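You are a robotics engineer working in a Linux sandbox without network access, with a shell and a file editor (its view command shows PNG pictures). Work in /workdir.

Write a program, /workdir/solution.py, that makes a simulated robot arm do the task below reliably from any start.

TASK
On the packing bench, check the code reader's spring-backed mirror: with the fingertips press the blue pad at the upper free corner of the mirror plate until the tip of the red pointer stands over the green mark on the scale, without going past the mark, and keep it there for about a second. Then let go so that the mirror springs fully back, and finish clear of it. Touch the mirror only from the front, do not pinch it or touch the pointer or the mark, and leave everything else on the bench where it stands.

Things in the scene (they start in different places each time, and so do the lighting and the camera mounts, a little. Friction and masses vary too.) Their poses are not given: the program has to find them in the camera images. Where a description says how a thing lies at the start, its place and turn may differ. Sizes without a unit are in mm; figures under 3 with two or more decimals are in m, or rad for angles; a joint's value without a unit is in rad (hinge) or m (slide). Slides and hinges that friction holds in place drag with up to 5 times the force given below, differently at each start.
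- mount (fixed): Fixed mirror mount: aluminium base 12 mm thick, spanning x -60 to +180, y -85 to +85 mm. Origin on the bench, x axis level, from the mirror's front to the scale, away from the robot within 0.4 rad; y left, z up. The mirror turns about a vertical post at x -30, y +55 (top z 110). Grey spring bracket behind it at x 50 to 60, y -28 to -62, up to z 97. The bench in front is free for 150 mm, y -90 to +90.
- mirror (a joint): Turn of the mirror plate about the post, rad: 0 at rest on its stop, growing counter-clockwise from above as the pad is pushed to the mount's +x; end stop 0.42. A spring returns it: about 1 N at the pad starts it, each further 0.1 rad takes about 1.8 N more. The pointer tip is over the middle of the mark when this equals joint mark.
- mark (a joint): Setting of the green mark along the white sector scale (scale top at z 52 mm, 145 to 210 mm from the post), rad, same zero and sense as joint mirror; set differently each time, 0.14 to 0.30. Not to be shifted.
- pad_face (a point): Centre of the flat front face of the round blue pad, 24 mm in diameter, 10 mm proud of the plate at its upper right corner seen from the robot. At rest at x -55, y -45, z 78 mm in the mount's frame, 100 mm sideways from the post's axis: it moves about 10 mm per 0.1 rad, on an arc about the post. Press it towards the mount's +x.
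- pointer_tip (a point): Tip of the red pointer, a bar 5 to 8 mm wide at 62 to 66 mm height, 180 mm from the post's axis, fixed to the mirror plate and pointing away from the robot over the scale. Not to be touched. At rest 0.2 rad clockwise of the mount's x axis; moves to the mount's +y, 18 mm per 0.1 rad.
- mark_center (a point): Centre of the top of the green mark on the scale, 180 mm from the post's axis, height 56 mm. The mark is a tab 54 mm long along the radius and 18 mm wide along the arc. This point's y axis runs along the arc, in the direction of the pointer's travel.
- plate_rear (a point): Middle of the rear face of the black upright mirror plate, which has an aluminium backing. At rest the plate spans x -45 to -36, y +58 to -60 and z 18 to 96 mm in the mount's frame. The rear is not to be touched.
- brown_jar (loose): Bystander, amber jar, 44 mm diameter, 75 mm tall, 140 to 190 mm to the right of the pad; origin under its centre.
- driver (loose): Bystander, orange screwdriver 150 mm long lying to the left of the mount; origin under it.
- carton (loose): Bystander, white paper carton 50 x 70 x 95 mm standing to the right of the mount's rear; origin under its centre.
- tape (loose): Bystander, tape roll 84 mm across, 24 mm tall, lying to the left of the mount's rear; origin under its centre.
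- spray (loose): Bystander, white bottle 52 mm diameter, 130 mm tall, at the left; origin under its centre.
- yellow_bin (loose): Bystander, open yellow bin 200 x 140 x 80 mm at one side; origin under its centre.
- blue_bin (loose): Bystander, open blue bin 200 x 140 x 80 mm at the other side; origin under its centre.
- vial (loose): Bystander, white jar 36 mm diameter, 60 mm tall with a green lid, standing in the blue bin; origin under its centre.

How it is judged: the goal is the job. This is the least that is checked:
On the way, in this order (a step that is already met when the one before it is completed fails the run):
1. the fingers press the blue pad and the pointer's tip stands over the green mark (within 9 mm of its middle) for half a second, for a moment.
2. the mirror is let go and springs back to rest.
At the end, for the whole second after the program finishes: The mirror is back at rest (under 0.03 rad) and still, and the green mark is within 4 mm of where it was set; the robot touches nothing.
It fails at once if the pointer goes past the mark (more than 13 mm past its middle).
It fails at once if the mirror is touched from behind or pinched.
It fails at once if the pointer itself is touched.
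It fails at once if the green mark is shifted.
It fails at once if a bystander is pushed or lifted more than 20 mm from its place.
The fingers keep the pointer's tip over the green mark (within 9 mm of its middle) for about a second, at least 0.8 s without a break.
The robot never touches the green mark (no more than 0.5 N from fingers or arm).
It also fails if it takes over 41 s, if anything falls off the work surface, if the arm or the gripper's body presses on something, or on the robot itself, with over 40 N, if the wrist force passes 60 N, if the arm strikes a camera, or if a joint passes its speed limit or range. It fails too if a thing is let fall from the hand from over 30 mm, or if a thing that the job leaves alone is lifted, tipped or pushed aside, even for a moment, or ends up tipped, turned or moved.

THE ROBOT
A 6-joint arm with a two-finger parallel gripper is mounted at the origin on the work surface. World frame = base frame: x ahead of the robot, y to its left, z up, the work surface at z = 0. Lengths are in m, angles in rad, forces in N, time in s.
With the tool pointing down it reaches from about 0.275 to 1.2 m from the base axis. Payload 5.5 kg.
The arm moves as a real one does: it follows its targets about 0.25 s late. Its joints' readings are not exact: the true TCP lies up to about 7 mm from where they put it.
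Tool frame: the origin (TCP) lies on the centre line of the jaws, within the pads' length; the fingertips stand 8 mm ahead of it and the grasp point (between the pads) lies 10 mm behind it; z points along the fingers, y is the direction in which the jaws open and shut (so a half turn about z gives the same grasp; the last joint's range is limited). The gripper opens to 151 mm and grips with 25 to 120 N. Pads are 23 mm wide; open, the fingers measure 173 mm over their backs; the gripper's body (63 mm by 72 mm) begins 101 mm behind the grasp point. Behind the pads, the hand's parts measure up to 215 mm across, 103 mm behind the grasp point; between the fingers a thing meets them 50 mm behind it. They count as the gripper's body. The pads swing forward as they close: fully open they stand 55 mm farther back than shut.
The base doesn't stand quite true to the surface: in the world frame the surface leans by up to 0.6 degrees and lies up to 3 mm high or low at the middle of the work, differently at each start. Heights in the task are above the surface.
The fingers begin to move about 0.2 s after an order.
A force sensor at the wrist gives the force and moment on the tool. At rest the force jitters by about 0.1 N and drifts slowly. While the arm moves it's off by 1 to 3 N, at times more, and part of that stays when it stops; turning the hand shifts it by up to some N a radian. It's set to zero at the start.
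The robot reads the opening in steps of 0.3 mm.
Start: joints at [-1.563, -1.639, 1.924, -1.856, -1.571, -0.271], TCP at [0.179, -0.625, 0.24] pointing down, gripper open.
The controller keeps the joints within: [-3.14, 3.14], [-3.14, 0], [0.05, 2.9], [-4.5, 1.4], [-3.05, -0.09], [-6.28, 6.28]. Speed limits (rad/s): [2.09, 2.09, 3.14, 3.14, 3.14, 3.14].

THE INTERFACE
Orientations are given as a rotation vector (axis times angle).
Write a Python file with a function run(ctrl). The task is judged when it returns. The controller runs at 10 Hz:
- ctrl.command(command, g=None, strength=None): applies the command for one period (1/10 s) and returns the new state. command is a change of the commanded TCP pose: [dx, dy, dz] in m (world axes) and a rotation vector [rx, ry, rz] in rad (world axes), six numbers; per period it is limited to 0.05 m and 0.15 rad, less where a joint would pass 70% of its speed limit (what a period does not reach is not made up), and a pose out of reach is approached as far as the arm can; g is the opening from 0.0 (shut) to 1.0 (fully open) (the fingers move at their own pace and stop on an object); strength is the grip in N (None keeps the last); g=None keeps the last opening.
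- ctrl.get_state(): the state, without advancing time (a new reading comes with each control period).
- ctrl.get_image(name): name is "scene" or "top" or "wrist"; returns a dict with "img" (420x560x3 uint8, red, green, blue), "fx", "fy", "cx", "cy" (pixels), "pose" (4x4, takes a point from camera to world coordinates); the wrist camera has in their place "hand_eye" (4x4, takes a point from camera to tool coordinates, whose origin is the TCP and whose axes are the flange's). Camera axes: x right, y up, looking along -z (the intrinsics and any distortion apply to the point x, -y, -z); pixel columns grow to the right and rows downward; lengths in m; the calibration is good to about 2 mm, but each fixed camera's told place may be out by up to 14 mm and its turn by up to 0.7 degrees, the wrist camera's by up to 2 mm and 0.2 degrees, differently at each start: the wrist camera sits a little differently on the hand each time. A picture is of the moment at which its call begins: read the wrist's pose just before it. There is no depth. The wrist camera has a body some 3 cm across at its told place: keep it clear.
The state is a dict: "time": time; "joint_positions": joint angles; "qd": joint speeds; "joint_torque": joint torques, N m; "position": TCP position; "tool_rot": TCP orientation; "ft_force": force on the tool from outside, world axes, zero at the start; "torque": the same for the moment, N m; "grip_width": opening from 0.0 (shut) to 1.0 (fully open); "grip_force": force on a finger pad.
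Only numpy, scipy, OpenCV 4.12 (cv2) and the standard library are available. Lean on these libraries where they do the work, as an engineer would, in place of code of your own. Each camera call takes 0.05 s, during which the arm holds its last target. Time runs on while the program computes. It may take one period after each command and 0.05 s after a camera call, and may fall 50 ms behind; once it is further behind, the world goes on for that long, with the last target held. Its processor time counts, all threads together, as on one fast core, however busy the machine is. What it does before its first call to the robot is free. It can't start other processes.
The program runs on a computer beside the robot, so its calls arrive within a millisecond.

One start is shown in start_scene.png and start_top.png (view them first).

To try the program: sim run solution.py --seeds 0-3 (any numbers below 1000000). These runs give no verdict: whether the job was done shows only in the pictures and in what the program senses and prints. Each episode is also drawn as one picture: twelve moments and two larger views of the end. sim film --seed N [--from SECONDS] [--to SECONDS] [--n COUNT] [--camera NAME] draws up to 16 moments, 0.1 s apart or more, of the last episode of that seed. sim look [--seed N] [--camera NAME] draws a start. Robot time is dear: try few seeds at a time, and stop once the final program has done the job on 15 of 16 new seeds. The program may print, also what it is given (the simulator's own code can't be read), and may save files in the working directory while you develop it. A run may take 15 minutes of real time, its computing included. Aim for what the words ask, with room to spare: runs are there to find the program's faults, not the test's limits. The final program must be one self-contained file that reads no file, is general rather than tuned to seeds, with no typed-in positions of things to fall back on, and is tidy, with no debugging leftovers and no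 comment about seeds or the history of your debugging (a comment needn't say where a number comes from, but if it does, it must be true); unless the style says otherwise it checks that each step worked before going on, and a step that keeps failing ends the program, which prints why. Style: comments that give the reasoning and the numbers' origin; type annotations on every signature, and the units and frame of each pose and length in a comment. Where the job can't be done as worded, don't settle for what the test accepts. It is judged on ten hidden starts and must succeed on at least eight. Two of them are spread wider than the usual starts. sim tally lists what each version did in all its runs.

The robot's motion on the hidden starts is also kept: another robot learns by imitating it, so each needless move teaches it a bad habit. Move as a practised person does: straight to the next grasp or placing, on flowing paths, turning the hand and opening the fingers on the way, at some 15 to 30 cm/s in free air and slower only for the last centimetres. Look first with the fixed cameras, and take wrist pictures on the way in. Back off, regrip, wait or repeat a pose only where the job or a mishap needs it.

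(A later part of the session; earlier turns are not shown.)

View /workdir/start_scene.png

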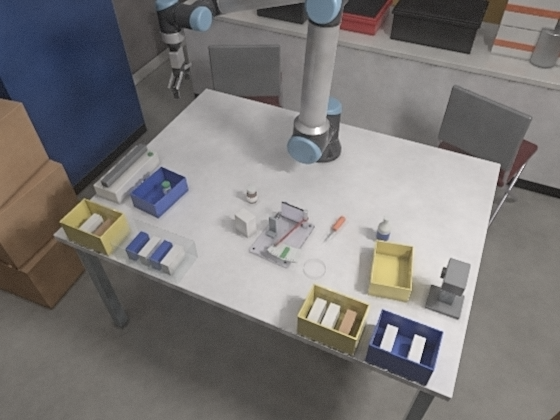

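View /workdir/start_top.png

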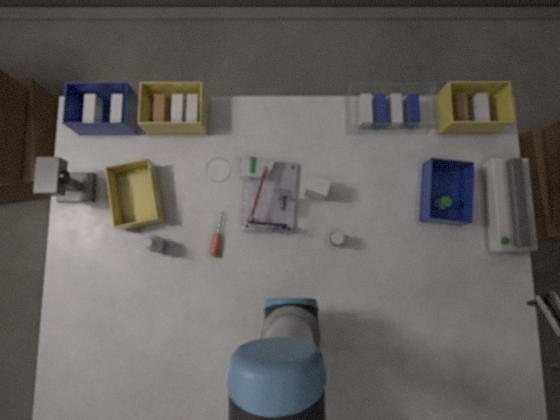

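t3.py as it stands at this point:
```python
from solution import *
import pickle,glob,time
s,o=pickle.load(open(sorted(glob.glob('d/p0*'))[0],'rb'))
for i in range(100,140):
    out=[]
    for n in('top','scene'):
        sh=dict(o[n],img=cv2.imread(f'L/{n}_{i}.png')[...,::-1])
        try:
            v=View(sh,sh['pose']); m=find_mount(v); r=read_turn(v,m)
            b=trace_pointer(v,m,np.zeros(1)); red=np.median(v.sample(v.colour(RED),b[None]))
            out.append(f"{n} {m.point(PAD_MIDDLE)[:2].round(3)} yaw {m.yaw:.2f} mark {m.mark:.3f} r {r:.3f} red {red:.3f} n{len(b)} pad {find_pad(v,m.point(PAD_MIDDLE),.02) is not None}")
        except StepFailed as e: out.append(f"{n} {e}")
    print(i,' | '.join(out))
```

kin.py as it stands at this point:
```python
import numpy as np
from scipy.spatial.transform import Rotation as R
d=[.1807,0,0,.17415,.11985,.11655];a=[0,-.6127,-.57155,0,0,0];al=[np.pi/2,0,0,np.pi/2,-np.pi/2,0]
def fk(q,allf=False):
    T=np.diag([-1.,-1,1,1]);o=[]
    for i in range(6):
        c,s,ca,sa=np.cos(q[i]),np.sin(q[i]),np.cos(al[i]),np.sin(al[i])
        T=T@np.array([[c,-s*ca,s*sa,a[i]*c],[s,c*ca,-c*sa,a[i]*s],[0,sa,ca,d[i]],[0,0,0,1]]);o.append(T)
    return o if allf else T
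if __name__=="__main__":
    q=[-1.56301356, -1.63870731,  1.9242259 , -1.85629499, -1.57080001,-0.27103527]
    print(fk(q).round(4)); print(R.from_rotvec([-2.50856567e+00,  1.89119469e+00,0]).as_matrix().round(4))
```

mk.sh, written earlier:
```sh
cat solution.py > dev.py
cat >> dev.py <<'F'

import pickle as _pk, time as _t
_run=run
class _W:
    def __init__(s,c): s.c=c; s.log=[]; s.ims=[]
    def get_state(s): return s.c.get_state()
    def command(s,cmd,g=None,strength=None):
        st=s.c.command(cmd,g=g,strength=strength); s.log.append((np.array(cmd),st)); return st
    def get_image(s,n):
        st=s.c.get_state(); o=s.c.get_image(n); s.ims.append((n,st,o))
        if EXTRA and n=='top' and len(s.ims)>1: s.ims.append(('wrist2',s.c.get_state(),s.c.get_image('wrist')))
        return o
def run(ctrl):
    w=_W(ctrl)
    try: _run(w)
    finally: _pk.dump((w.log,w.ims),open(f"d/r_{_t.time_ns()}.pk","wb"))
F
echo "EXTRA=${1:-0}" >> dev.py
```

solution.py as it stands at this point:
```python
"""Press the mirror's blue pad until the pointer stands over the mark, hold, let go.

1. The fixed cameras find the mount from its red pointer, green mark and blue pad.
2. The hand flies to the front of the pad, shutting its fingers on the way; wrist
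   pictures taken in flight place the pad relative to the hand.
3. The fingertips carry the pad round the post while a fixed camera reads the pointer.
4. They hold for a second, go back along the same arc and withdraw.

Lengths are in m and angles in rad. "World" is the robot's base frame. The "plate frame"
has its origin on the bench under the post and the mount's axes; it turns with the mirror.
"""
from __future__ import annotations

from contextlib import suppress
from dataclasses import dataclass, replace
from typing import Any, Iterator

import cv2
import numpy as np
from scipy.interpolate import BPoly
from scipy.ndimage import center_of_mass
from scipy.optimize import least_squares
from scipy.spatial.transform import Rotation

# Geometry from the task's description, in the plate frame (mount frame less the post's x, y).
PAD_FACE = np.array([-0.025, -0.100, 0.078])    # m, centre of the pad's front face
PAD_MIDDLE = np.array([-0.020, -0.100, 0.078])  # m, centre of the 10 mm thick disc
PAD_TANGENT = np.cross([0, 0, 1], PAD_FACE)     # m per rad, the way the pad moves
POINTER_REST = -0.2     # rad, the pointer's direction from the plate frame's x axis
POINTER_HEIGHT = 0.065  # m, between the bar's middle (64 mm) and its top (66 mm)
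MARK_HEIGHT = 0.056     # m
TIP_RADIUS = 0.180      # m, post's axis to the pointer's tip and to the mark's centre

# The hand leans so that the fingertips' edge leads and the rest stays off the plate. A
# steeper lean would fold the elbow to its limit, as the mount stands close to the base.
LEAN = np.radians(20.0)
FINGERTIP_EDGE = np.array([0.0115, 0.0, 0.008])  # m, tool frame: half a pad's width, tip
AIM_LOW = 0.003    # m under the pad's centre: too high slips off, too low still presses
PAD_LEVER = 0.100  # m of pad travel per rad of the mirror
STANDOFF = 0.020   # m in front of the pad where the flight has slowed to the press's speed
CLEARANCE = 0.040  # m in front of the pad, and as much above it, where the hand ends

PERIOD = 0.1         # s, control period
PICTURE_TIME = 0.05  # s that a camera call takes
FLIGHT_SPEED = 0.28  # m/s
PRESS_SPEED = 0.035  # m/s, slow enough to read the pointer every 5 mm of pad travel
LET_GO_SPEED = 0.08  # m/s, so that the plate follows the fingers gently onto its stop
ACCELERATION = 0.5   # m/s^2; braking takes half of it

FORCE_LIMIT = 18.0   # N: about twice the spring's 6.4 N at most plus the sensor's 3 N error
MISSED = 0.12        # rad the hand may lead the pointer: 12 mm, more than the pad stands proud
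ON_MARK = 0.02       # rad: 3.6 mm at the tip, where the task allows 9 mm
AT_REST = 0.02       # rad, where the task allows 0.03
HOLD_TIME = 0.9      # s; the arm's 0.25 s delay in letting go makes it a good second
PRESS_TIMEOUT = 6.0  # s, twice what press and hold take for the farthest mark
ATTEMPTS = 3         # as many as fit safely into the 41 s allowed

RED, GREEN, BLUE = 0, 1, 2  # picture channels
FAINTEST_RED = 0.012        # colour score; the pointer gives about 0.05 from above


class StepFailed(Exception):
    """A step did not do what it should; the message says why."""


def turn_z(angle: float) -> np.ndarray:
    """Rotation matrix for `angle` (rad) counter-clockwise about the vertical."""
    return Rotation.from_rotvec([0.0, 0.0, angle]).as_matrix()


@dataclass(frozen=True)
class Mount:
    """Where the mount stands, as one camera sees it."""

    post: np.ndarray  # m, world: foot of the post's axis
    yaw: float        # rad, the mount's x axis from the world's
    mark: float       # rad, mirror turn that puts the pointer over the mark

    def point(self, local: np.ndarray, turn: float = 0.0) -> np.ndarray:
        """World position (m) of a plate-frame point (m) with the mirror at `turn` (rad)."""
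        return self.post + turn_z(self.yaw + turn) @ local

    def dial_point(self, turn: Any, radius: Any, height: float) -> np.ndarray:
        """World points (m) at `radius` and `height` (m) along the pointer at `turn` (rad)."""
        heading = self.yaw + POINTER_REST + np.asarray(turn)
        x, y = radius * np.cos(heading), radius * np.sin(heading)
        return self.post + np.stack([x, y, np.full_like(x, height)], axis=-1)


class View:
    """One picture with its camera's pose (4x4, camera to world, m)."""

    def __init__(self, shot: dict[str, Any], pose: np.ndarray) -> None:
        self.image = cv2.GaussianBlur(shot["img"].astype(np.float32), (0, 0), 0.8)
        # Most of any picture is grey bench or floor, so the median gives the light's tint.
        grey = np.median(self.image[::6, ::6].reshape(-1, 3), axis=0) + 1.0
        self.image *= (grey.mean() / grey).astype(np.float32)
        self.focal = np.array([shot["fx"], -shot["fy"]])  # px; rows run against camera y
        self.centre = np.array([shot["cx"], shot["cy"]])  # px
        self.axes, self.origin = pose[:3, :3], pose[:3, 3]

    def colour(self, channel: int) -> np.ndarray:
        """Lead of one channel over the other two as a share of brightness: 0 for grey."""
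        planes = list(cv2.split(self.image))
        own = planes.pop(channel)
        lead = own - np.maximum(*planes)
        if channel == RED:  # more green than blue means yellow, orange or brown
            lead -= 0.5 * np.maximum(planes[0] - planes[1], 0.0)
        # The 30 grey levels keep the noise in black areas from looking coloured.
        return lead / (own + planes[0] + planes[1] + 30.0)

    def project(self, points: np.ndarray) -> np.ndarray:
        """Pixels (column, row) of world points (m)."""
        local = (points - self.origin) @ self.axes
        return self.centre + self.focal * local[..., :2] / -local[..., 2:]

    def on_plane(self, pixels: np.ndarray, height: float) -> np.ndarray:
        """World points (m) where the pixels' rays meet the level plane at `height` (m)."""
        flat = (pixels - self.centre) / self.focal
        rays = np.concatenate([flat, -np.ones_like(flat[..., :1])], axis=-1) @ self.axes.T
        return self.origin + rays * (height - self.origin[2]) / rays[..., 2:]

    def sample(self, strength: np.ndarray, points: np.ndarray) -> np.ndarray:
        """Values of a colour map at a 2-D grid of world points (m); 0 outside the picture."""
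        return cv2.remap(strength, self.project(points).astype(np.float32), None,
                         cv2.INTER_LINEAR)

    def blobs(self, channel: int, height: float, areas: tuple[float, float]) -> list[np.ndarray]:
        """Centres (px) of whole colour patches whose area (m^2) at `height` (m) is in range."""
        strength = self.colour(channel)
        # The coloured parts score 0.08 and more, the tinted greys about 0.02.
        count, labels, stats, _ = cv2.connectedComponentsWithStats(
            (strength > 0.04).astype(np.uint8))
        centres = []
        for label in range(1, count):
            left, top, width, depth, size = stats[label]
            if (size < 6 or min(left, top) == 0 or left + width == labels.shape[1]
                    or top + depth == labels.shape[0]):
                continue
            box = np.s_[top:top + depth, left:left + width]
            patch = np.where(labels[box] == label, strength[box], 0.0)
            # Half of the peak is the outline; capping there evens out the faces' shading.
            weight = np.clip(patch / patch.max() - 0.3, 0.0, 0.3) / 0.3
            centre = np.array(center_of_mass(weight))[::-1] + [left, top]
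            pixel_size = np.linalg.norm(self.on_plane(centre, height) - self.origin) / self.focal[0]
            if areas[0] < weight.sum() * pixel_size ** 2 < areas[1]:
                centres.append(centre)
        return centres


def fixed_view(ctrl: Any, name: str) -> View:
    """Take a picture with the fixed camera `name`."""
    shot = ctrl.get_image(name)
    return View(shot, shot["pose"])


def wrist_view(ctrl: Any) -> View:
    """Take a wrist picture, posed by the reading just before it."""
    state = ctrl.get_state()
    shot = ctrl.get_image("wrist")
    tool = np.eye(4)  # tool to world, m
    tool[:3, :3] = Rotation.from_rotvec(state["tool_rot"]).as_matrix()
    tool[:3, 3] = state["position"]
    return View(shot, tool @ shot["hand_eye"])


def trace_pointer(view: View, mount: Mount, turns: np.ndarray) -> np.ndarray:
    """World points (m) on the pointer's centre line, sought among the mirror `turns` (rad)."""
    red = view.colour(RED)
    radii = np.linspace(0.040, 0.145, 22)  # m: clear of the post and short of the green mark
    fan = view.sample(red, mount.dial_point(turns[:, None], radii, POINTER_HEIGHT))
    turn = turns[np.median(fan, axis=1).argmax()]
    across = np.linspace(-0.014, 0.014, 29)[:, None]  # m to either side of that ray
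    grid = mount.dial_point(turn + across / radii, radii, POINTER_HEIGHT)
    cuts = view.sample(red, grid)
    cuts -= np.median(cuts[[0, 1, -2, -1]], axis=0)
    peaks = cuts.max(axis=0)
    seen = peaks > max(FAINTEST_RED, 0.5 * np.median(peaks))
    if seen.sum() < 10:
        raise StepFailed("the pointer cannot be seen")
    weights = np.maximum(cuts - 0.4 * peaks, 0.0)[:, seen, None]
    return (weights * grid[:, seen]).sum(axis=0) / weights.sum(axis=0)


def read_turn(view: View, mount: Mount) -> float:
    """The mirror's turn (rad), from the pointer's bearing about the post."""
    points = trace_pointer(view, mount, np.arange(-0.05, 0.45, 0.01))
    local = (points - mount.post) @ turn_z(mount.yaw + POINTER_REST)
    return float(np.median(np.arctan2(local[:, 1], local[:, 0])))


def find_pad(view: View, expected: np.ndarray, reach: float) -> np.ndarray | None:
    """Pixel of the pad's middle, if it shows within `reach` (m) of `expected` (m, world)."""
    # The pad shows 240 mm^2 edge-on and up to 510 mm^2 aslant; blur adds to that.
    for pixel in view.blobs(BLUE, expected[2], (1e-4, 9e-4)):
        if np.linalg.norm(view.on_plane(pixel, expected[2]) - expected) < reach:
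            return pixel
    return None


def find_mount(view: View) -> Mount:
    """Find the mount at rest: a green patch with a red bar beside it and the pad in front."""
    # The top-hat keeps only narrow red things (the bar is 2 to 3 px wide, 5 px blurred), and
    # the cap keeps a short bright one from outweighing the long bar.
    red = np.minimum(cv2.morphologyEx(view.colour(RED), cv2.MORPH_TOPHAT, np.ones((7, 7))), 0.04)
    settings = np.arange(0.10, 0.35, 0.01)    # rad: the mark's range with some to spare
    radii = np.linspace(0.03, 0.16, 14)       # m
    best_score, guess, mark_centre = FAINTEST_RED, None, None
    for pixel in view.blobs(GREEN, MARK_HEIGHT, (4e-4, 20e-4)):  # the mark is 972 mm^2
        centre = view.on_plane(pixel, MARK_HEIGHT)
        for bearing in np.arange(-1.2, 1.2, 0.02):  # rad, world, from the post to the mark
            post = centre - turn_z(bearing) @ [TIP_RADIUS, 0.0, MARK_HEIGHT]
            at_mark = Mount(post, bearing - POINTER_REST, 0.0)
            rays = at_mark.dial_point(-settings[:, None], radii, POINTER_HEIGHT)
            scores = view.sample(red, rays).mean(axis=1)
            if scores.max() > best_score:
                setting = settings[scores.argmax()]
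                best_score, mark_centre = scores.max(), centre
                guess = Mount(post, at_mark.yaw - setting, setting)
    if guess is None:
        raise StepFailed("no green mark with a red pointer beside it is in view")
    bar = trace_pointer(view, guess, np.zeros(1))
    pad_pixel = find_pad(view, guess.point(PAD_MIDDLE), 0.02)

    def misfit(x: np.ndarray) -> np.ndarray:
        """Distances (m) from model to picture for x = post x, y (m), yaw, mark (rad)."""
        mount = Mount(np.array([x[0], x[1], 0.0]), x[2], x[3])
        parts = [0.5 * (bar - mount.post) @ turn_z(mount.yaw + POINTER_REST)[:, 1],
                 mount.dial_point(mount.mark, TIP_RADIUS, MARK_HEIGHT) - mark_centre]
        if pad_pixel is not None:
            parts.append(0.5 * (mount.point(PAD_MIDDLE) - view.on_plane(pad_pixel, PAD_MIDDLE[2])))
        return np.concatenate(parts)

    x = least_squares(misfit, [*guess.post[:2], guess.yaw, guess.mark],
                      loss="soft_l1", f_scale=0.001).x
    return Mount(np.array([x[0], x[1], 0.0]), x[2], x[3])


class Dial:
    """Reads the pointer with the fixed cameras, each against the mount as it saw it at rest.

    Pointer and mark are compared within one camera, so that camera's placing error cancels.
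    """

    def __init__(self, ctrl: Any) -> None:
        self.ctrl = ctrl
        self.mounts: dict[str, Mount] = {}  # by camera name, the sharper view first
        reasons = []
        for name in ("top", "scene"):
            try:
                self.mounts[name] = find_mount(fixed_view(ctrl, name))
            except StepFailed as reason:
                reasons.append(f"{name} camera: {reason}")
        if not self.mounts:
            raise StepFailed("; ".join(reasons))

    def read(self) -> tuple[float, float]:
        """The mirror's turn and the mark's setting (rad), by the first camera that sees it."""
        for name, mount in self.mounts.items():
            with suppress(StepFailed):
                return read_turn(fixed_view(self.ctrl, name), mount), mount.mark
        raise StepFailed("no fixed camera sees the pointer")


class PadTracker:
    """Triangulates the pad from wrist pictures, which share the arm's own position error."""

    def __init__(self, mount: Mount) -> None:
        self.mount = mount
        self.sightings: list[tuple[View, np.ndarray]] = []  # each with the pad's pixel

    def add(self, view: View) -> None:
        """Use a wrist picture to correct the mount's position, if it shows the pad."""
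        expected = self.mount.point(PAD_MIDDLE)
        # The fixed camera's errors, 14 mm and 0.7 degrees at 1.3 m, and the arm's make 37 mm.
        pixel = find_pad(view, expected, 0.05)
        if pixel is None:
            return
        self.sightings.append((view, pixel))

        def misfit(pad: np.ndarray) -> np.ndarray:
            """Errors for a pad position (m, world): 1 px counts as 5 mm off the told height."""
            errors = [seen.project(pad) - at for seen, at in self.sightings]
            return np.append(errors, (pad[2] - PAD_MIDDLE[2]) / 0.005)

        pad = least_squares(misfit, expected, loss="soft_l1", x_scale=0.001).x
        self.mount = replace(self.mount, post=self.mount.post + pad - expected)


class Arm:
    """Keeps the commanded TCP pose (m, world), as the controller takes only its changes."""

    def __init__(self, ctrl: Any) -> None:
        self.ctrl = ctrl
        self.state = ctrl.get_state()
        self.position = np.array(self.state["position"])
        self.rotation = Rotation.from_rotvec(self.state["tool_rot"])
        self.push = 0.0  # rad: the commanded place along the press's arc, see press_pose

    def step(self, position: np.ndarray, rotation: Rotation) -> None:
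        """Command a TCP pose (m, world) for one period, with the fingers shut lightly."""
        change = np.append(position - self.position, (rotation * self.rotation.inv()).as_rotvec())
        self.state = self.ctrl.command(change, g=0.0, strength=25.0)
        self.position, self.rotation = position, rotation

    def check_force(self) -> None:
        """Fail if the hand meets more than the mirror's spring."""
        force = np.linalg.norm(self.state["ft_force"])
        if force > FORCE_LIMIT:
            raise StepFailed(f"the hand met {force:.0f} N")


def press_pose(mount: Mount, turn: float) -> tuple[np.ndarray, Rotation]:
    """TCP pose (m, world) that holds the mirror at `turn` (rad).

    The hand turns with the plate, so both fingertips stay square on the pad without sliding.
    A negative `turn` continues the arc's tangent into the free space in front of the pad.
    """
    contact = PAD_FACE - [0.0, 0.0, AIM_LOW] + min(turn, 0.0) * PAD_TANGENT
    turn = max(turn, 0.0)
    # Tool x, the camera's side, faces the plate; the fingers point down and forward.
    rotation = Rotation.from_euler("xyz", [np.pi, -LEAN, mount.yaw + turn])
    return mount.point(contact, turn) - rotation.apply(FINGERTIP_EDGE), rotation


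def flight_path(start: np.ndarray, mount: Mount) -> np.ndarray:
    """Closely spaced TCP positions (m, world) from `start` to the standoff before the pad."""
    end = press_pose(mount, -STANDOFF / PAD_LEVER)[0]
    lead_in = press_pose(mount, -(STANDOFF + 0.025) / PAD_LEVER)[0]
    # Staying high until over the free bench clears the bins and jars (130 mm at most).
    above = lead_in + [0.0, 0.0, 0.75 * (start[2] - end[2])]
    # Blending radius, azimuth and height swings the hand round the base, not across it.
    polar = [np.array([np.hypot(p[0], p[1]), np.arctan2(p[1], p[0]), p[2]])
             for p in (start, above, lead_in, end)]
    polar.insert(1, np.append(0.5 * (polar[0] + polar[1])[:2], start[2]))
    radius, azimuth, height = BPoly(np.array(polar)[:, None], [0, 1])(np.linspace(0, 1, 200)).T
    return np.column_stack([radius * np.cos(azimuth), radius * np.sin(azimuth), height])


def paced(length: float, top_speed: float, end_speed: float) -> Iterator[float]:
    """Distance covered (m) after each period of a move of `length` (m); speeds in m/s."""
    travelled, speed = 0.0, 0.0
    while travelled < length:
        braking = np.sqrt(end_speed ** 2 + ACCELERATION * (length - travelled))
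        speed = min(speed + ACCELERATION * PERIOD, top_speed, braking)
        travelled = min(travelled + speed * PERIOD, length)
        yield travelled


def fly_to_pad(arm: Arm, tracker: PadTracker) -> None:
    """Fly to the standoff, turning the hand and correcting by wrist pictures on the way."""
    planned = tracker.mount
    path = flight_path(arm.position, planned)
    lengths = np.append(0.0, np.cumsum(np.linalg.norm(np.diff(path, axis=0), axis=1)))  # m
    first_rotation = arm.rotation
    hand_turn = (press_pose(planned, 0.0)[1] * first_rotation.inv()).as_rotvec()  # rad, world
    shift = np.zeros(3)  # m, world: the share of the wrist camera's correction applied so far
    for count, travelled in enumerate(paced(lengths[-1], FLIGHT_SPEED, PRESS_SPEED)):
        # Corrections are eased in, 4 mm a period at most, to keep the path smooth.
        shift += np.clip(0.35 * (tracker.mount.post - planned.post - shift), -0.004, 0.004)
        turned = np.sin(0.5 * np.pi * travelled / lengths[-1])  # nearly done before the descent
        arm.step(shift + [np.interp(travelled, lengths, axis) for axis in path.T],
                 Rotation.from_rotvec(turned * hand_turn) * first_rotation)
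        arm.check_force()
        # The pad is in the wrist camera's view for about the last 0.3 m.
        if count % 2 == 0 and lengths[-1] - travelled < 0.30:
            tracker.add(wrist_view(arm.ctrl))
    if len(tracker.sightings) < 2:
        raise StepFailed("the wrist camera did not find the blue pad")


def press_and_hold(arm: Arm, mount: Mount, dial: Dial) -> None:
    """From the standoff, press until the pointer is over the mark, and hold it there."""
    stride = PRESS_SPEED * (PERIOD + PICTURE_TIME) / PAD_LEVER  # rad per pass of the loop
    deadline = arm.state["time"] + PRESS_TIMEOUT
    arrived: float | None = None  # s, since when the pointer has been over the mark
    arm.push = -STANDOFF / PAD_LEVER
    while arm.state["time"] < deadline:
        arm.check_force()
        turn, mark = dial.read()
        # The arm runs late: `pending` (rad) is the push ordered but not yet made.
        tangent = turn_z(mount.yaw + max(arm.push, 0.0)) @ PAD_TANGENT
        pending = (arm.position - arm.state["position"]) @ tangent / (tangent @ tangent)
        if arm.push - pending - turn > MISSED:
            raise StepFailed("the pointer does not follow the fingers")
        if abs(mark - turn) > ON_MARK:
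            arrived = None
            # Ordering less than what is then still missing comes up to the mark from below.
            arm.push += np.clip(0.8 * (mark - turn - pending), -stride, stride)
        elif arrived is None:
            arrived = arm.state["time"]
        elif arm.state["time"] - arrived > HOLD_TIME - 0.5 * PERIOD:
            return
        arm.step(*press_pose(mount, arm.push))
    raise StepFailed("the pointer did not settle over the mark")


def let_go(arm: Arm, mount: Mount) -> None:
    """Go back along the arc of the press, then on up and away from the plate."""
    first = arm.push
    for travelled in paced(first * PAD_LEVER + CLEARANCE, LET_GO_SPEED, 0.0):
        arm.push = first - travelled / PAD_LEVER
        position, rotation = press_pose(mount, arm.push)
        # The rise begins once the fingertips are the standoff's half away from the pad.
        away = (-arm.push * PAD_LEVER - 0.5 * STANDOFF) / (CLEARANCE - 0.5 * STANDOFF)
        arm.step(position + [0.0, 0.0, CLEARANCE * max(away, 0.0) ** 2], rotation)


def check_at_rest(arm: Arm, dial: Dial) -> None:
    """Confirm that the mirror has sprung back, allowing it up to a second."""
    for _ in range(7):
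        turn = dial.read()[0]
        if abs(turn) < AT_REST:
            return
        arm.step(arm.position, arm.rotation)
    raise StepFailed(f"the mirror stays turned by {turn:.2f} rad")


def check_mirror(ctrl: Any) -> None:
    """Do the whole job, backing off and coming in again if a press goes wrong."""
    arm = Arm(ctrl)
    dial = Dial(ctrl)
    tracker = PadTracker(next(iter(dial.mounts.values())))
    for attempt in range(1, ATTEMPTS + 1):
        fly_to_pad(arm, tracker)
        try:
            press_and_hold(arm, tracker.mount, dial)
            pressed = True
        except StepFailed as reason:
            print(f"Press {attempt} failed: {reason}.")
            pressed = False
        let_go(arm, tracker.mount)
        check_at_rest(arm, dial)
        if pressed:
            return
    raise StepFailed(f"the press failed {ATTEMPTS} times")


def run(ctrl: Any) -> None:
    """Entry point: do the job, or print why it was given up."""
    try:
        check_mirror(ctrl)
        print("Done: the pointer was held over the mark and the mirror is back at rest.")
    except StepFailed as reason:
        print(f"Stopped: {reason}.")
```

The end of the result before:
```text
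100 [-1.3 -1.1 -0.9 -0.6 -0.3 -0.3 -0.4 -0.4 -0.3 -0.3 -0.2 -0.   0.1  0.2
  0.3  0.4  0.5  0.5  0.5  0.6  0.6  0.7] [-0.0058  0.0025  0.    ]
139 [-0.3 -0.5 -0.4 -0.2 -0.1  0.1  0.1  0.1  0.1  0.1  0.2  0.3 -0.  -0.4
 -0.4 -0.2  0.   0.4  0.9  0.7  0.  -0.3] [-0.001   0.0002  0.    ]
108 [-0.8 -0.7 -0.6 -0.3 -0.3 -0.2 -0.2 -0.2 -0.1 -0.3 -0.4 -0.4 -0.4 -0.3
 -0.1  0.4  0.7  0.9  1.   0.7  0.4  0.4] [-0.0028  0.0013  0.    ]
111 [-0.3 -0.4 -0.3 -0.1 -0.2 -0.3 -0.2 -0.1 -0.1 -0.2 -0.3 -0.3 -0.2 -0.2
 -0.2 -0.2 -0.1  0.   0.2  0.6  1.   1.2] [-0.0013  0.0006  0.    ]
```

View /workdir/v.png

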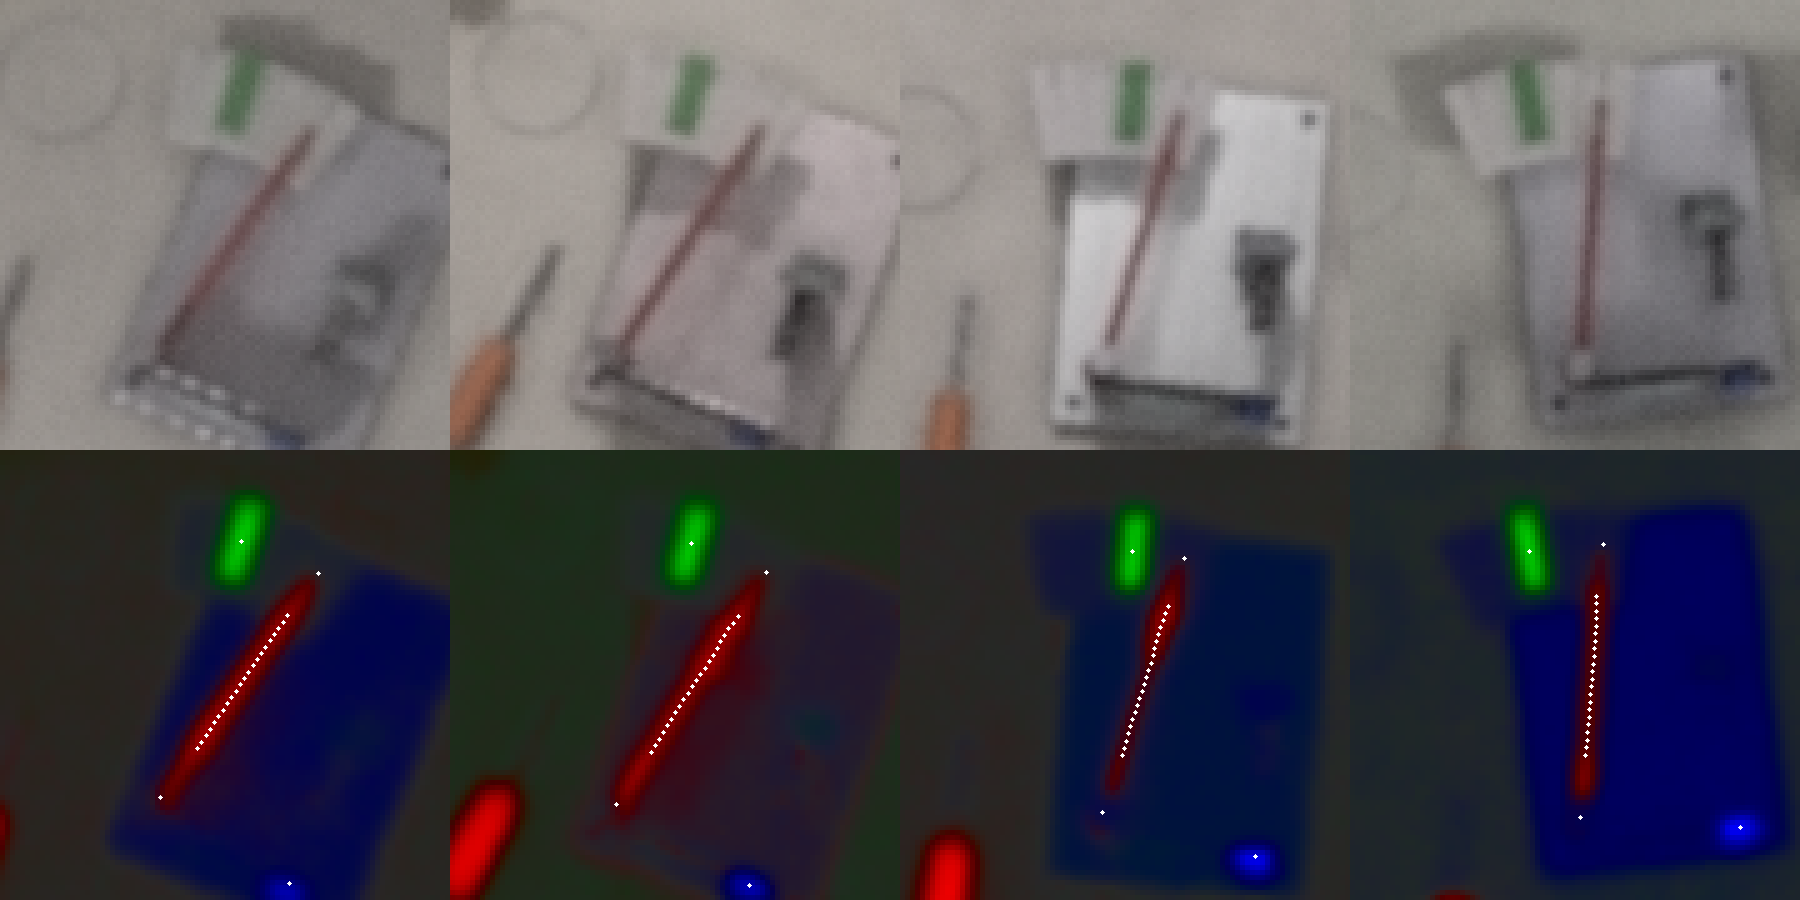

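```bash
cd /workdir; python - <<'E'
s=open('solution.py').read()
def rep(a,b):
    global s
    assert a in s,a
    s=s.replace(a,b)
a=s.index("    pad_pixel = find_pad(view, guess"); b=s.index("class Dial")
s=s[:a]+'''    # The post lies on the bar's line, at the mark's radius from the mark.
    along_x, along_y, *middle = cv2.fitLine(bar[:, :2], cv2.DIST_HUBER, 0.0005, 1e-5, 1e-4).ravel()
    along = np.array([along_x, along_y]) * np.sign(along_x)  # the pointer points away from us
    to_mark = mark_centre[:2] - middle
    setting = np.arcsin(to_mark @ [-along[1], along[0]] / TIP_RADIUS)
    post = middle + along * (to_mark @ along - TIP_RADIUS * np.cos(setting))
    return Mount(np.append(post, 0.0), np.arctan2(along[1], along[0]) - POINTER_REST, setting)


'''+s[b:]
a=s.index("def find_pad"); b=s.index("def find_mount")
s=s[:a]+s[b:]
rep("a green patch with a red bar beside it and the pad in front.","a green patch with a long red bar ending beside it.")
rep("from its red pointer, green mark and blue pad.","from its red pointer and green mark.")
rep('''        # The fixed camera's errors, 14 mm and 0.7 degrees at 1.3 m, and the arm's make 37 mm.
        pixel = find_pad(view, expected, 0.05)
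        if pixel is None:
            return
        self.sightings.append((view, pixel))
''','''        # The pad shows 240 mm^2 edge-on and up to 510 mm^2 aslant. Close up it scores about
        # 0.2, where the bluish aluminium base stays under 0.05.
        pixels = view.blobs(BLUE, 0.08, expected[2], (1.2e-4, 9e-4))
        offsets = [np.linalg.norm(view.on_plane(p, expected[2]) - expected) for p in pixels]
        # The fixed camera's errors, 14 mm and 0.7 degrees at 1.3 m, and the arm's add up to
        # 37 mm. Once the pad is found, a tighter gate shuts out its reflection in the fingers.
        gate = 0.05 if len(self.sightings) < 2 else 0.012  # m
        if min(offsets, default=gate) >= gate:
            return
        self.sightings.append((view, pixels[int(np.argmin(offsets))]))
''')
rep('''    def blobs(self, channel: int, height: float, areas: tuple[float, float]) -> list[np.ndarray]:
        """Centres (px) of whole colour patches whose area (m^2) at `height` (m) is in range."""
        strength = self.colour(channel)
        # The coloured parts score 0.08 and more, the tinted greys about 0.02.
        count, labels, stats, _ = cv2.connectedComponentsWithStats(
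            (strength > 0.04).astype(np.uint8))
''','''    def blobs(self, channel: int, level: float, height: float,
              areas: tuple[float, float]) -> list[np.ndarray]:
        """Centres (px) of whole patches scoring over `level`, by area (m^2) at `height` (m)."""
        strength = self.colour(channel)
        count, labels, stats, _ = cv2.connectedComponentsWithStats(
            (strength > level).astype(np.uint8))
''')
rep('''    for pixel in view.blobs(GREEN, MARK_HEIGHT, (4e-4, 20e-4)):  # the mark is 972 mm^2
''','''    # The mark covers 972 mm^2 and scores about 0.1, against 0.02 for tinted greys.
    for pixel in view.blobs(GREEN, 0.04, MARK_HEIGHT, (4e-4, 20e-4)):
''')
rep("cv2.fitLine(bar[:, :2], cv2.DIST_HUBER, 0.0005, 1e-5, 1e-4).ravel()\n    along = np.array([along_x, along_y]) * np.sign(along_x)  # the pointer points away from us","XX")
rep("    along_x, along_y, *middle = XX","""    middle = bar[:, :2].mean(axis=0)
    along = np.linalg.svd(bar[:, :2] - middle)[2][0]
    along *= np.sign(along @ (mark_centre[:2] - middle))""")
rep("def blobs","def blobs")
rep("            # Half of the peak is the outline; capping there evens out the faces' shading.","            # A soft outline at 30 to 60 % of the peak evens out the faces' shading.")
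open('solution.py','w').write(s)
E
sed -i 's/ pad {find_pad.*None}//' t3.py; python t3.py | awk '{print $0}' | cut -c1-150 | head -40
cat > t5.py <<'E'
from solution import *
import kin
from scipy.optimize import least_squares as ls
def tcp(q): return kin.fk(q)@np.array([[0,1,0,0],[-1,0,0,0],[0,0,1,.2745],[0,0,0,1.]])
def ik(p,Rm,q):
    f=lambda q:(lambda T:np.r_[T[:3,3]-p,Rotation.from_matrix(T[:3,:3].T@Rm).as_rotvec()])(tcp(q))
    r=ls(f,q,method='lm');return r.x,r.cost
class C:
    def __init__(s):
        s.q=np.array([-1.563,-1.639,1.924,-1.856,-1.571,-.271]);T=tcp(s.q);s.p=T[:3,3];s.R=Rotation.from_matrix(T[:3,:3]);s.Q=[s.q];s.c=0;s.P=[]
    def get_state(s): return dict(position=s.p,tool_rot=s.R.as_rotvec(),ft_force=np.zeros(3),time=0)
    def command(s,c,g=0,strength=0):
        s.p=s.p+c[:3];s.R=Rotation.from_rotvec(c[3:])*s.R;s.q,e=ik(s.p,s.R.as_matrix(),s.q);s.c=max(s.c,e);s.Q.append(s.q);s.P.append(s.p);return s.get_state()
import solution; solution.wrist_view=lambda c:None
def seg(a,b,c,d):
    t=np.linspace(0,1,25)[:,None];return np.linalg.norm((a+t*(b-a))[:,None]-(c+t*(d-c))[None],axis=2).min()
for r in (.36,.39,.42,.6):
  for az in (-.7,0,.45):
    for yaw in (-.5,0,.5):
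        c=C();arm=Arm(c);m=Mount(np.zeros(3),yaw,.3);m=replace(m,post=np.array([r*np.cos(az),r*np.sin(az),.078])-m.point(PAD_FACE))
        tr=PadTracker(m);tr.add=lambda v:None;tr.sightings=[1,2];fly_to_pad(arm,tr)
        for u in np.arange(-.15,.31,.05): arm.push=u;arm.step(*press_pose(m,u))
        let_go(arm,m);Q=np.array(c.Q)
        dm=9
        for q in Q:
            F=kin.fk(q,True);P=[f[:3,3] for f in F];ax=F[0][:3,2]
            ua=(P[0]+.176*ax,P[1]+.176*ax)
            dm=min(dm,seg(*ua,P[2]+.039*ax,P[3]),seg(*ua,P[3],P[4]),seg(*ua,P[4],tcp(q)[:3,3]),seg(np.zeros(3),P[0],P[4],tcp(q)[:3,3]))
        print(r,az,yaw,'err %.0e'%c.c,'q2min %.2f q3max %.2f'%(Q[:,1].min(),Q[:,2].max()),'spd %.2f'%(np.abs(np.diff(Q,axis=0))/.1/[2.09,2.09,3.14,3.14,3.14,3.14]).max(),'clear %.3f'%dm)
E
python t5.py
```

```text
100 top [0.447 0.118] yaw -0.37 mark 0.315 r -0.000 red 0.052 n22 | scene [0.421 0.113] yaw -0.32 mark 0.297 r -0.000 red 0.052 n22
101 top [ 0.513 -0.085] yaw 0.06 mark 0.191 r -0.000 red 0.040 n22 | scene [ 0.466 -0.105] yaw 0.07 mark 0.203 r -0.001 red 0.011 n22
102 top [0.493 0.041] yaw -0.15 mark 0.254 r -0.001 red 0.047 n22 | scene [0.451 0.023] yaw -0.15 mark 0.257 r 0.001 red 0.051 n22
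103 top [ 0.513 -0.013] yaw 0.31 mark 0.290 r -0.000 red 0.057 n22 | scene [ 0.467 -0.028] yaw 0.28 mark 0.294 r -0.001 red 0.045 n22
104 top [ 0.45  -0.012] yaw -0.32 mark 0.207 r 0.001 red 0.052 n22 | scene no green mark with a red pointer beside it is in view
105 top [0.449 0.087] yaw 0.03 mark 0.204 r -0.001 red 0.038 n22 | scene [0.417 0.082] yaw -0.01 mark 0.213 r 0.000 red 0.042 n22
106 top [ 0.428 -0.067] yaw -0.05 mark 0.305 r 0.001 red 0.043 n22 | scene [ 0.403 -0.066] yaw -0.04 mark 0.309 r 0.002 red 0.040 n22
107 top [ 0.513 -0.082] yaw 0.18 mark 0.223 r 0.000 red 0.056 n22 | scene [ 0.48 -0.07] yaw 0.18 mark 0.225 r -0.001 red 0.035 n22
108 top [ 0.516 -0.13 ] yaw -0.09 mark 0.185 r 0.001 red 0.015 n22 | scene [ 0.48  -0.108] yaw -0.11 mark 0.178 r -0.000 red 0.042 n22
109 top [0.455 0.134] yaw -0.11 mark 0.242 r 0.000 red 0.049 n22 | scene no green mark with a red pointer beside it is in view
110 top [0.457 0.008] yaw 0.00 mark 0.175 r -0.002 red 0.061 n22 | scene [0.466 0.014] yaw 0.00 mark 0.183 r 0.000 red 0.066 n22
111 top [ 0.435 -0.052] yaw 0.13 mark 0.268 r -0.000 red 0.022 n22 | scene [ 0.439 -0.053] yaw 0.11 mark 0.277 r -0.000 red 0.016 n22
112 top [0.518 0.018] yaw -0.36 mark 0.164 r -0.002 red 0.041 n22 | scene [0.485 0.04 ] yaw -0.40 mark 0.158 r 0.000 red 0.043 n22
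113 top [ 0.443 -0.244] yaw 0.09 mark 0.217 r 0.000 red 0.040 n22 | scene [ 0.412 -0.224] yaw 0.09 mark 0.220 r 0.001 red 0.021 n22
114 top [ 0.426 -0.157] yaw 0.15 mark 0.245 r -0.000 red 0.057 n22 | scene [ 0.419 -0.158] yaw 0.14 mark 0.242 r 0.000 red 0.046 n22
115 top [ 0.493 -0.076] yaw 0.28 mark 0.142 r 0.000 red 0.041 n22 | scene [ 0.488 -0.086] yaw 0.25 mark 0.138 r 0.000 red 0.030 n22
116 top [0.423 0.064] yaw 0.38 mark 0.230 r 0.000 red 0.029 n22 | scene [0.386 0.064] yaw 0.41 mark 0.231 r -0.001 red 0.023 n22
117 top [ 0.484 -0.225] yaw -0.09 mark 0.216 r -0.002 red 0.058 n22 | scene no green mark with a red pointer beside it is in view
118 top [0.483 0.115] yaw -0.25 mark 0.238 r 0.001 red 0.064 n22 | scene [0.474 0.093] yaw -0.18 mark 0.225 r 0.001 red 0.027 n22
119 top [0.458 0.061] yaw -0.26 mark 0.261 r -0.000 red 0.062 n22 | scene no green mark with a red pointer beside it is in view
120 top [ 0.467 -0.256] yaw 0.13 mark 0.239 r 0.001 red 0.045 n22 | scene no green mark with a red pointer beside it is in view
121 top [ 0.511 -0.05 ] yaw 0.08 mark 0.242 r -0.000 red 0.040 n22 | scene [ 0.502 -0.018] yaw 0.04 mark 0.235 r 0.000 red 0.036 n22
122 top [ 0.462 -0.129] yaw -0.23 mark 0.287 r -0.000 red 0.032 n22 | scene [ 0.463 -0.131] yaw -0.20 mark 0.273 r 0.000 red 0.045 n22
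123 top [ 0.363 -0.27 ] yaw -0.25 mark 0.174 r 0.000 red 0.058 n22 | scene [ 0.385 -0.252] yaw -0.25 mark 0.175 r 0.001 red 0.041 n22
124 top [0.445 0.036] yaw 0.22 mark 0.245 r 0.001 red 0.039 n22 | scene [0.418 0.069] yaw 0.22 mark 0.246 r -0.000 red 0.043 n22
125 top [0.464 0.069] yaw -0.28 mark 0.163 r 0.001 red 0.044 n22 | scene [0.456 0.051] yaw -0.21 mark 0.156 r 0.000 red 0.040 n22
126 top [0.467 0.086] yaw 0.40 mark 0.161 r -0.000 red 0.053 n22 | scene [0.433 0.069] yaw 0.38 mark 0.160 r -0.000 red 0.045 n22
127 top [ 0.452 -0.06 ] yaw 0.35 mark 0.192 r -0.000 red 0.037 n22 | scene [ 0.437 -0.031] yaw 0.31 mark 0.188 r 0.000 red 0.042 n22
128 top [ 0.442 -0.108] yaw -0.05 mark 0.151 r -0.000 red 0.040 n22 | scene [ 0.403 -0.104] yaw -0.12 mark 0.163 r -0.002 red -0.018 n20
129 top [ 0.438 -0.124] yaw 0.29 mark 0.271 r -0.000 red 0.032 n22 | scene [ 0.45  -0.109] yaw 0.30 mark 0.284 r -0.000 red 0.002 n15
130 top [ 0.389 -0.217] yaw -0.11 mark 0.278 r 0.001 red 0.042 n22 | scene no green mark with a red pointer beside it is in view
131 top [0.439 0.054] yaw -0.24 mark 0.152 r 0.000 red 0.054 n22 | scene [0.41  0.065] yaw -0.27 mark 0.169 r -0.001 red -0.003 n14
132 top [0.543 0.003] yaw 0.33 mark 0.282 r -0.001 red 0.034 n22 | scene [0.505 0.024] yaw 0.31 mark 0.279 r 0.001 red 0.057 n22
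133 top [ 0.464 -0.107] yaw 0.08 mark 0.247 r 0.000 red 0.057 n22 | scene [ 0.447 -0.109] yaw 0.09 mark 0.237 r 0.000 red 0.048 n22
134 top [ 0.441 -0.008] yaw 0.25 mark 0.193 r 0.000 red 0.040 n22 | scene [ 0.432 -0.046] yaw 0.28 mark 0.189 r 0.000 red 0.047 n22
135 top [ 0.421 -0.228] yaw 0.39 mark 0.182 r 0.002 red 0.040 n22 | scene [ 0.424 -0.199] yaw 0.40 mark 0.173 r -0.001 red 0.012 n22
136 top [ 0.448 -0.088] yaw -0.08 mark 0.283 r 0.000 red 0.032 n22 | scene [ 0.421 -0.068] yaw -0.12 mark 0.287 r -0.001 red 0.015 n22
137 top [ 0.448 -0.164] yaw 0.12 mark 0.215 r 0.000 red 0.036 n22 | scene [ 0.443 -0.182] yaw 0.12 mark 0.216 r 0.001 red 0.042 n22
138 top [0.496 0.089] yaw 0.34 mark 0.288 r -0.000 red 0.040 n22 | scene [0.47 0.08] yaw 0.35 mark 0.283 r 0.001 red 0.038 n22
139 top [0.416 0.114] yaw -0.35 mark 0.306 r 0.001 red 0.048 n22 | scene [0.414 0.106] yaw -0.36 mark 0.296 r -0.001 red 0.042 n22
0.36 -0.7 -0.5 err 1e-31 q2min -3.02 q3max 2.72 spd 0.61 clear 0.102
0.36 -0.7 0 err 2e-31 q2min -2.60 q3max 2.66 spd 0.37 clear 0.152
0.36 -0.7 0.5 err 1e-31 q2min -2.26 q3max 2.57 spd 0.55 clear 0.221
0.36 0 -0.5 err 2e-31 q2min -2.66 q3max 2.76 spd 0.47 clear 0.213
0.36 0 0 err 6e-07 q2min -3.12 q3max 2.74 spd 0.81 clear 0.103
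0.36 0 0.5 err 2e-31 q2min -2.77 q3max 2.69 spd 0.37 clear 0.126
0.36 0.45 -0.5 err 2e-31 q2min -2.40 q3max 2.74 spd 0.47 clear 0.225
0.36 0.45 0 err 2e-31 q2min -2.71 q3max 2.76 spd 0.47 clear 0.211
0.36 0.45 0.5 err 1e-06 q2min -3.11 q3max 2.73 spd 0.93 clear 0.102
0.39 -0.7 -0.5 err 1e-31 q2min -2.79 q3max 2.72 spd 0.38 clear 0.166
0.39 -0.7 0 err 1e-31 q2min -2.49 q3max 2.65 spd 0.37 clear 0.198
0.39 -0.7 0.5 err 2e-31 q2min -2.18 q3max 2.55 spd 0.56 clear 0.259
0.39 0 -0.5 err 3e-31 q2min -2.51 q3max 2.74 spd 0.44 clear 0.222
0.39 0 0 err 2e-31 q2min -2.81 q3max 2.74 spd 0.31 clear 0.180
0.39 0 0.5 err 3e-31 q2min -2.63 q3max 2.68 spd 0.32 clear 0.179
0.39 0.45 -0.5 err 3e-31 q2min -2.26 q3max 2.71 spd 0.44 clear 0.240
0.39 0.45 0 err 3e-31 q2min -2.55 q3max 2.75 spd 0.43 clear 0.220
0.39 0.45 0.5 err 2e-31 q2min -2.81 q3max 2.74 spd 0.29 clear 0.175
0.42 -0.7 -0.5 err 1e-31 q2min -2.62 q3max 2.71 spd 0.33 clear 0.220
0.42 -0.7 0 err 1e-31 q2min -2.38 q3max 2.63 spd 0.38 clear 0.242
0.42 -0.7 0.5 err 2e-31 q2min -2.11 q3max 2.52 spd 0.57 clear 0.296
0.42 0 -0.5 err 3e-31 q2min -2.38 q3max 2.72 spd 0.41 clear 0.236
0.42 0 0 err 1e-31 q2min -2.62 q3max 2.73 spd 0.32 clear 0.227
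0.42 0 0.5 err 2e-31 q2min -2.50 q3max 2.67 spd 0.27 clear 0.226
0.42 0.45 -0.5 err 2e-31 q2min -2.16 q3max 2.67 spd 0.42 clear 0.257
0.42 0.45 0 err 1e-31 q2min -2.42 q3max 2.72 spd 0.41 clear 0.233
0.42 0.45 0.5 err 2e-31 q2min -2.63 q3max 2.73 spd 0.31 clear 0.229
0.6 -0.7 -0.5 err 3e-31 q2min -1.96 q3max 2.52 spd 0.29 clear 0.333
0.6 -0.7 0 err 1e-31 q2min -1.88 q3max 2.43 spd 0.35 clear 0.372
0.6 -0.7 0.5 err 2e-31 q2min -1.75 q3max 2.29 spd 0.55 clear 0.432
0.6 0 -0.5 err 2e-31 q2min -1.91 q3max 2.48 spd 0.34 clear 0.352
0.6 0 0 err 2e-31 q2min -1.97 q3max 2.53 spd 0.31 clear 0.329
0.6 0 0.5 err 2e-31 q2min -1.92 q3max 2.48 spd 0.26 clear 0.353
0.6 0.45 -0.5 err 2e-31 q2min -1.85 q3max 2.41 spd 0.35 clear 0.381
0.6 0.45 0 err 1e-31 q2min -1.93 q3max 2.49 spd 0.34 clear 0.348
0.6 0.45 0.5 err 1e-31 q2min -1.96 q3max 2.53 spd 0.30 clear 0.329
```

```bash
cd /workdir; python - <<'E'
s=open('solution.py').read()
def rep(a,b):
    global s
    assert a in s,a
    s=s.replace(a,b)
rep('''# The hand leans so that the fingertips' edge leads and the rest stays off the plate. A
# steeper lean would fold the elbow to its limit, as the mount stands close to the base.
LEAN = np.radians(20.0)
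''','''# The hand leans so that the fingertips' edge leads and the rest stays off the plate. Leaning
# draws the wrist towards the base, so a near pad gets less, to keep the arm from folding up.
LEAN_DISTANCES = (0.34, 0.42)     # m, from the base axis to the pad
LEANS = np.radians([10.0, 20.0])  # rad from upright, at those distances and beyond them
''')
rep('''    # Tool x, the camera's side''','''    lean = np.interp(np.linalg.norm(mount.point(PAD_FACE)[:2]), LEAN_DISTANCES, LEANS)
    # Tool x, the camera's side''')
rep("-LEAN, mount","-lean, mount")
rep('''    hand_turn = (press_pose(planned, 0.0)[1] * first_rotation.inv()).as_rotvec()  # rad, world
''','')
rep('''        turned = np.sin(''','''        last_rotation = press_pose(replace(planned, post=planned.post + shift), 0.0)[1]
        hand_turn = (last_rotation * first_rotation.inv()).as_rotvec()  # rad, world
        turned = np.sin(''')
rep("MISSED = 0.12        # rad the hand may lead the pointer: 12 mm, more than the pad stands proud","MISSED = 0.07        # rad the hand may lead the pointer: 7 mm, and the plate is 10 mm back")
rep('''HOLD_TIME - 0.5 * PERIOD:
''','''HOLD_TIME - 0.5 * PERIOD:
            print(f"Held the pointer at {turn:.3f} rad; the mark is at {mark:.3f} rad.")
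''')
open('solution.py','w').write(s)
E
python t5.py | head -18
cat > an.py <<'E'
from solution import *
import pickle,glob,sys
np.set_printoptions(suppress=True,linewidth=200)
for f in sorted(glob.glob('d/r_*'))[-int(sys.argv[1]):]:
  log,ims=pickle.load(open(f,'rb'))
  o=ims[0][2]; dial=find_mount(View(o,o['pose'])); tr=PadTracker(dial); zs=[];ms=[];pk=[];rest=[]
  for n,s,o in ims:
    if n!='wrist': continue
    T=np.eye(4);T[:3,:3]=Rotation.from_rotvec(s['tool_rot']).as_matrix();T[:3,3]=s['position']
    v=View(o,T@o['hand_eye']); k=len(tr.sightings); tr.add(v)
    if len(tr.sightings)==k: pk.append(None); continue
    pp=tr.sightings[-1][1]; m=tr.mount; pk.append(round(float(v.colour(BLUE)[int(pp[1]),int(pp[0])]),2))
    try: bar=v.project(trace_pointer(v,m,np.arange(-.05,.05,.01)))
    except StepFailed: continue
    g=[p for p in v.blobs(GREEN,.04,.056,(4e-4,20e-4)) if np.linalg.norm(v.on_plane(p,.056)-m.dial_point(m.mark,.18,.056))<.03]
    def mis(x):
        M=Mount(x[:3],x[3],x[4])
        r=[(v.on_plane(bar,.065+x[2])-M.post)@turn_z(M.yaw-.2)[:,1]*.5, v.on_plane(pp,.078+x[2])-M.point(PAD_MIDDLE)]
        r.append(v.on_plane(g[0],.055+x[2])-M.dial_point(M.mark,.18,.055) if g else [x[4]-dial.mark])
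        return np.concatenate(r)*1000
    r=least_squares(mis,[*m.post,m.yaw,m.mark],loss='soft_l1',f_scale=.5)
    zs.append(round(float(r.x[2])*1000,1)); yw=r.x[3]
    if g: ms.append(round(float(r.x[4]),3))
  m=tr.mount; tt=[];sl=[]
  for n,s,o in ims[2:]:
    if n=='top':
      t=read_turn(View(o,o['pose']),dial); tt.append((s['time'],t))
      us=np.arange(-.2,.4,.001); u=us[np.argmin([np.linalg.norm((press_pose(m,x)[0]-s['position'])[:2]) for x in us])]
      if t>.03: sl.append(u-t)
  tt=np.array(tt); inz=tt[abs(tt[:,1]-dial.mark)<.05,0]
  print('pad',m.point(PAD_FACE).round(3),'yaw %.2f (w %.2f)'%(m.yaw,yw),'shift',((m.post-dial.post)*1e3).round(1),'\n   scale z',zs,'blue',pk,'\n   mark %.3f'%dial.mark,ms,'max %.3f inzone>=%.2f end %.3f'%(tt[:,1].max(),np.ptp(inz),tt[-1,1]),'slack %.3f..%.3f'%(min(sl),max(sl)),'T',round(log[-1][1]['time'],2))
E
sh mk.sh 0; sim run dev.py --seeds 1-4; python an.py 4
```

```text
0.36 -0.7 -0.5 err 2e-31 q2min -2.68 q3max 2.68 spd 0.35 clear 0.178
0.36 -0.7 0 err 2e-31 q2min -2.51 q3max 2.64 spd 0.34 clear 0.195
0.36 -0.7 0.5 err 2e-31 q2min -2.28 q3max 2.57 spd 0.52 clear 0.242
0.36 0 -0.5 err 1e-31 q2min -2.52 q3max 2.69 spd 0.38 clear 0.250
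0.36 0 0 err 2e-31 q2min -2.69 q3max 2.69 spd 0.28 clear 0.189
0.36 0 0.5 err 1e-31 q2min -2.60 q3max 2.66 spd 0.25 clear 0.182
0.36 0.45 -0.5 err 1e-31 q2min -2.31 q3max 2.66 spd 0.41 clear 0.265
0.36 0.45 0 err 2e-31 q2min -2.55 q3max 2.69 spd 0.37 clear 0.245
0.36 0.45 0.5 err 2e-31 q2min -2.69 q3max 2.69 spd 0.26 clear 0.186
0.39 -0.7 -0.5 err 1e-31 q2min -2.65 q3max 2.70 spd 0.34 clear 0.199
0.39 -0.7 0 err 1e-31 q2min -2.45 q3max 2.64 spd 0.36 clear 0.218
0.39 -0.7 0.5 err 2e-31 q2min -2.19 q3max 2.55 spd 0.54 clear 0.268
0.39 0 -0.5 err 2e-31 q2min -2.46 q3max 2.70 spd 0.40 clear 0.243
0.39 0 0 err 3e-31 q2min -2.66 q3max 2.71 spd 0.30 clear 0.212
0.39 0 0.5 err 2e-31 q2min -2.55 q3max 2.66 spd 0.26 clear 0.204
0.39 0.45 -0.5 err 2e-31 q2min -2.23 q3max 2.67 spd 0.41 clear 0.261
0.39 0.45 0 err 2e-31 q2min -2.49 q3max 2.71 spd 0.39 clear 0.240
0.39 0.45 0.5 err 2e-31 q2min -2.66 q3max 2.71 spd 0.29 clear 0.208
seed 1: ran (8.85 s)
  peaks (forces smoothed over 0.04 s; joint_speed as a share of its limit): {'wrist_N': 4.84, 'joint_speed': 0.19}
  printed:
    Held the pointer at 0.190 rad; the mark is at 0.193 rad.
    Done: the pointer was held over the mark and the mirror is back at rest.
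seed 2: ran (8.7 s)
  peaks (forces smoothed over 0.04 s; joint_speed as a share of its limit): {'wrist_N': 5.96, 'joint_speed': 0.26}
  printed:
    Held the pointer at 0.240 rad; the mark is at 0.244 rad.
    Done: the pointer was held over the mark and the mirror is back at rest.
seed 3: ran (7.7 s)
  peaks (forces smoothed over 0.04 s; joint_speed as a share of its limit): {'wrist_N': 5.15, 'joint_speed': 0.21}
  printed:
    Held the pointer at 0.159 rad; the mark is at 0.162 rad.
    Done: the pointer was held over the mark and the mirror is back at rest.
seed 4: ran (8.9 s)
  peaks (forces smoothed over 0.04 s; joint_speed as a share of its limit): {'wrist_N': 5.74, 'joint_speed': 0.28}
  printed:
    Held the pointer at 0.235 rad; the mark is at 0.239 rad.
    Done: the pointer was held over the mark and the mirror is back at rest.
seed 1 drawn, picture: /workdir/pics/film_12_1.png
seed 2 drawn, picture: /workdir/pics/film_12_2.png
seed 3 drawn, picture: /workdir/pics/film_12_3.png
seed 4 drawn, picture: /workdir/pics/film_12_4.png
4 run
pad [ 0.43  -0.123  0.079] yaw 0.06 (w 0.07) shift [-2.1  9.5  1.4] 
   scale z [-2.6, 12.7, -4.1, -4.6, -3.7, -3.1] blue [0.14, 0.15, 0.13, 0.15, 0.14, 0.14, 0.14] 
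   mark 0.162 [0.171] max 0.160 inzone>=1.05 end 0.001 slack -0.017..-0.011 T 6.35
pad [0.434 0.024 0.087] yaw -0.34 (w -0.33) shift [10.2 -3.5  9.5] 
   scale z [-0.6, 10.1, 8.0, 3.7, 2.1, 4.0] blue [0.12, 0.13, 0.14, None, 0.12, 0.12, 0.12] 
   mark 0.239 [0.243, 0.245] max 0.235 inzone>=1.05 end -0.001 slack -0.007..-0.003 T 7.55
pad [0.51  0.084 0.081] yaw 0.36 (w 0.35) shift [  9.4 -13.8   3.2] 
   scale z [-8.1, -5.4, -2.8, -1.0, -0.4, 0.3] blue [0.16, 0.16, 0.16, 0.15, 0.15, 0.15, 0.15] 
   mark 0.193 [] max 0.192 inzone>=1.05 end 0.001 slack -0.015..-0.008 T 7.5
pad [ 0.452 -0.033  0.079] yaw -0.33 (w -0.33) shift [-12.   -1.8   0.7] 
   scale z [4.5, 10.0, 9.5, 6.2, 0.7, 0.4, 0.1] blue [0.14, 0.14, 0.16, 0.16, 0.16, 0.16, 0.16] 
   mark 0.244 [0.239, 0.237, 0.24] max 0.241 inzone>=1.05 end -0.000 slack 0.004..0.014 T 7.35
```

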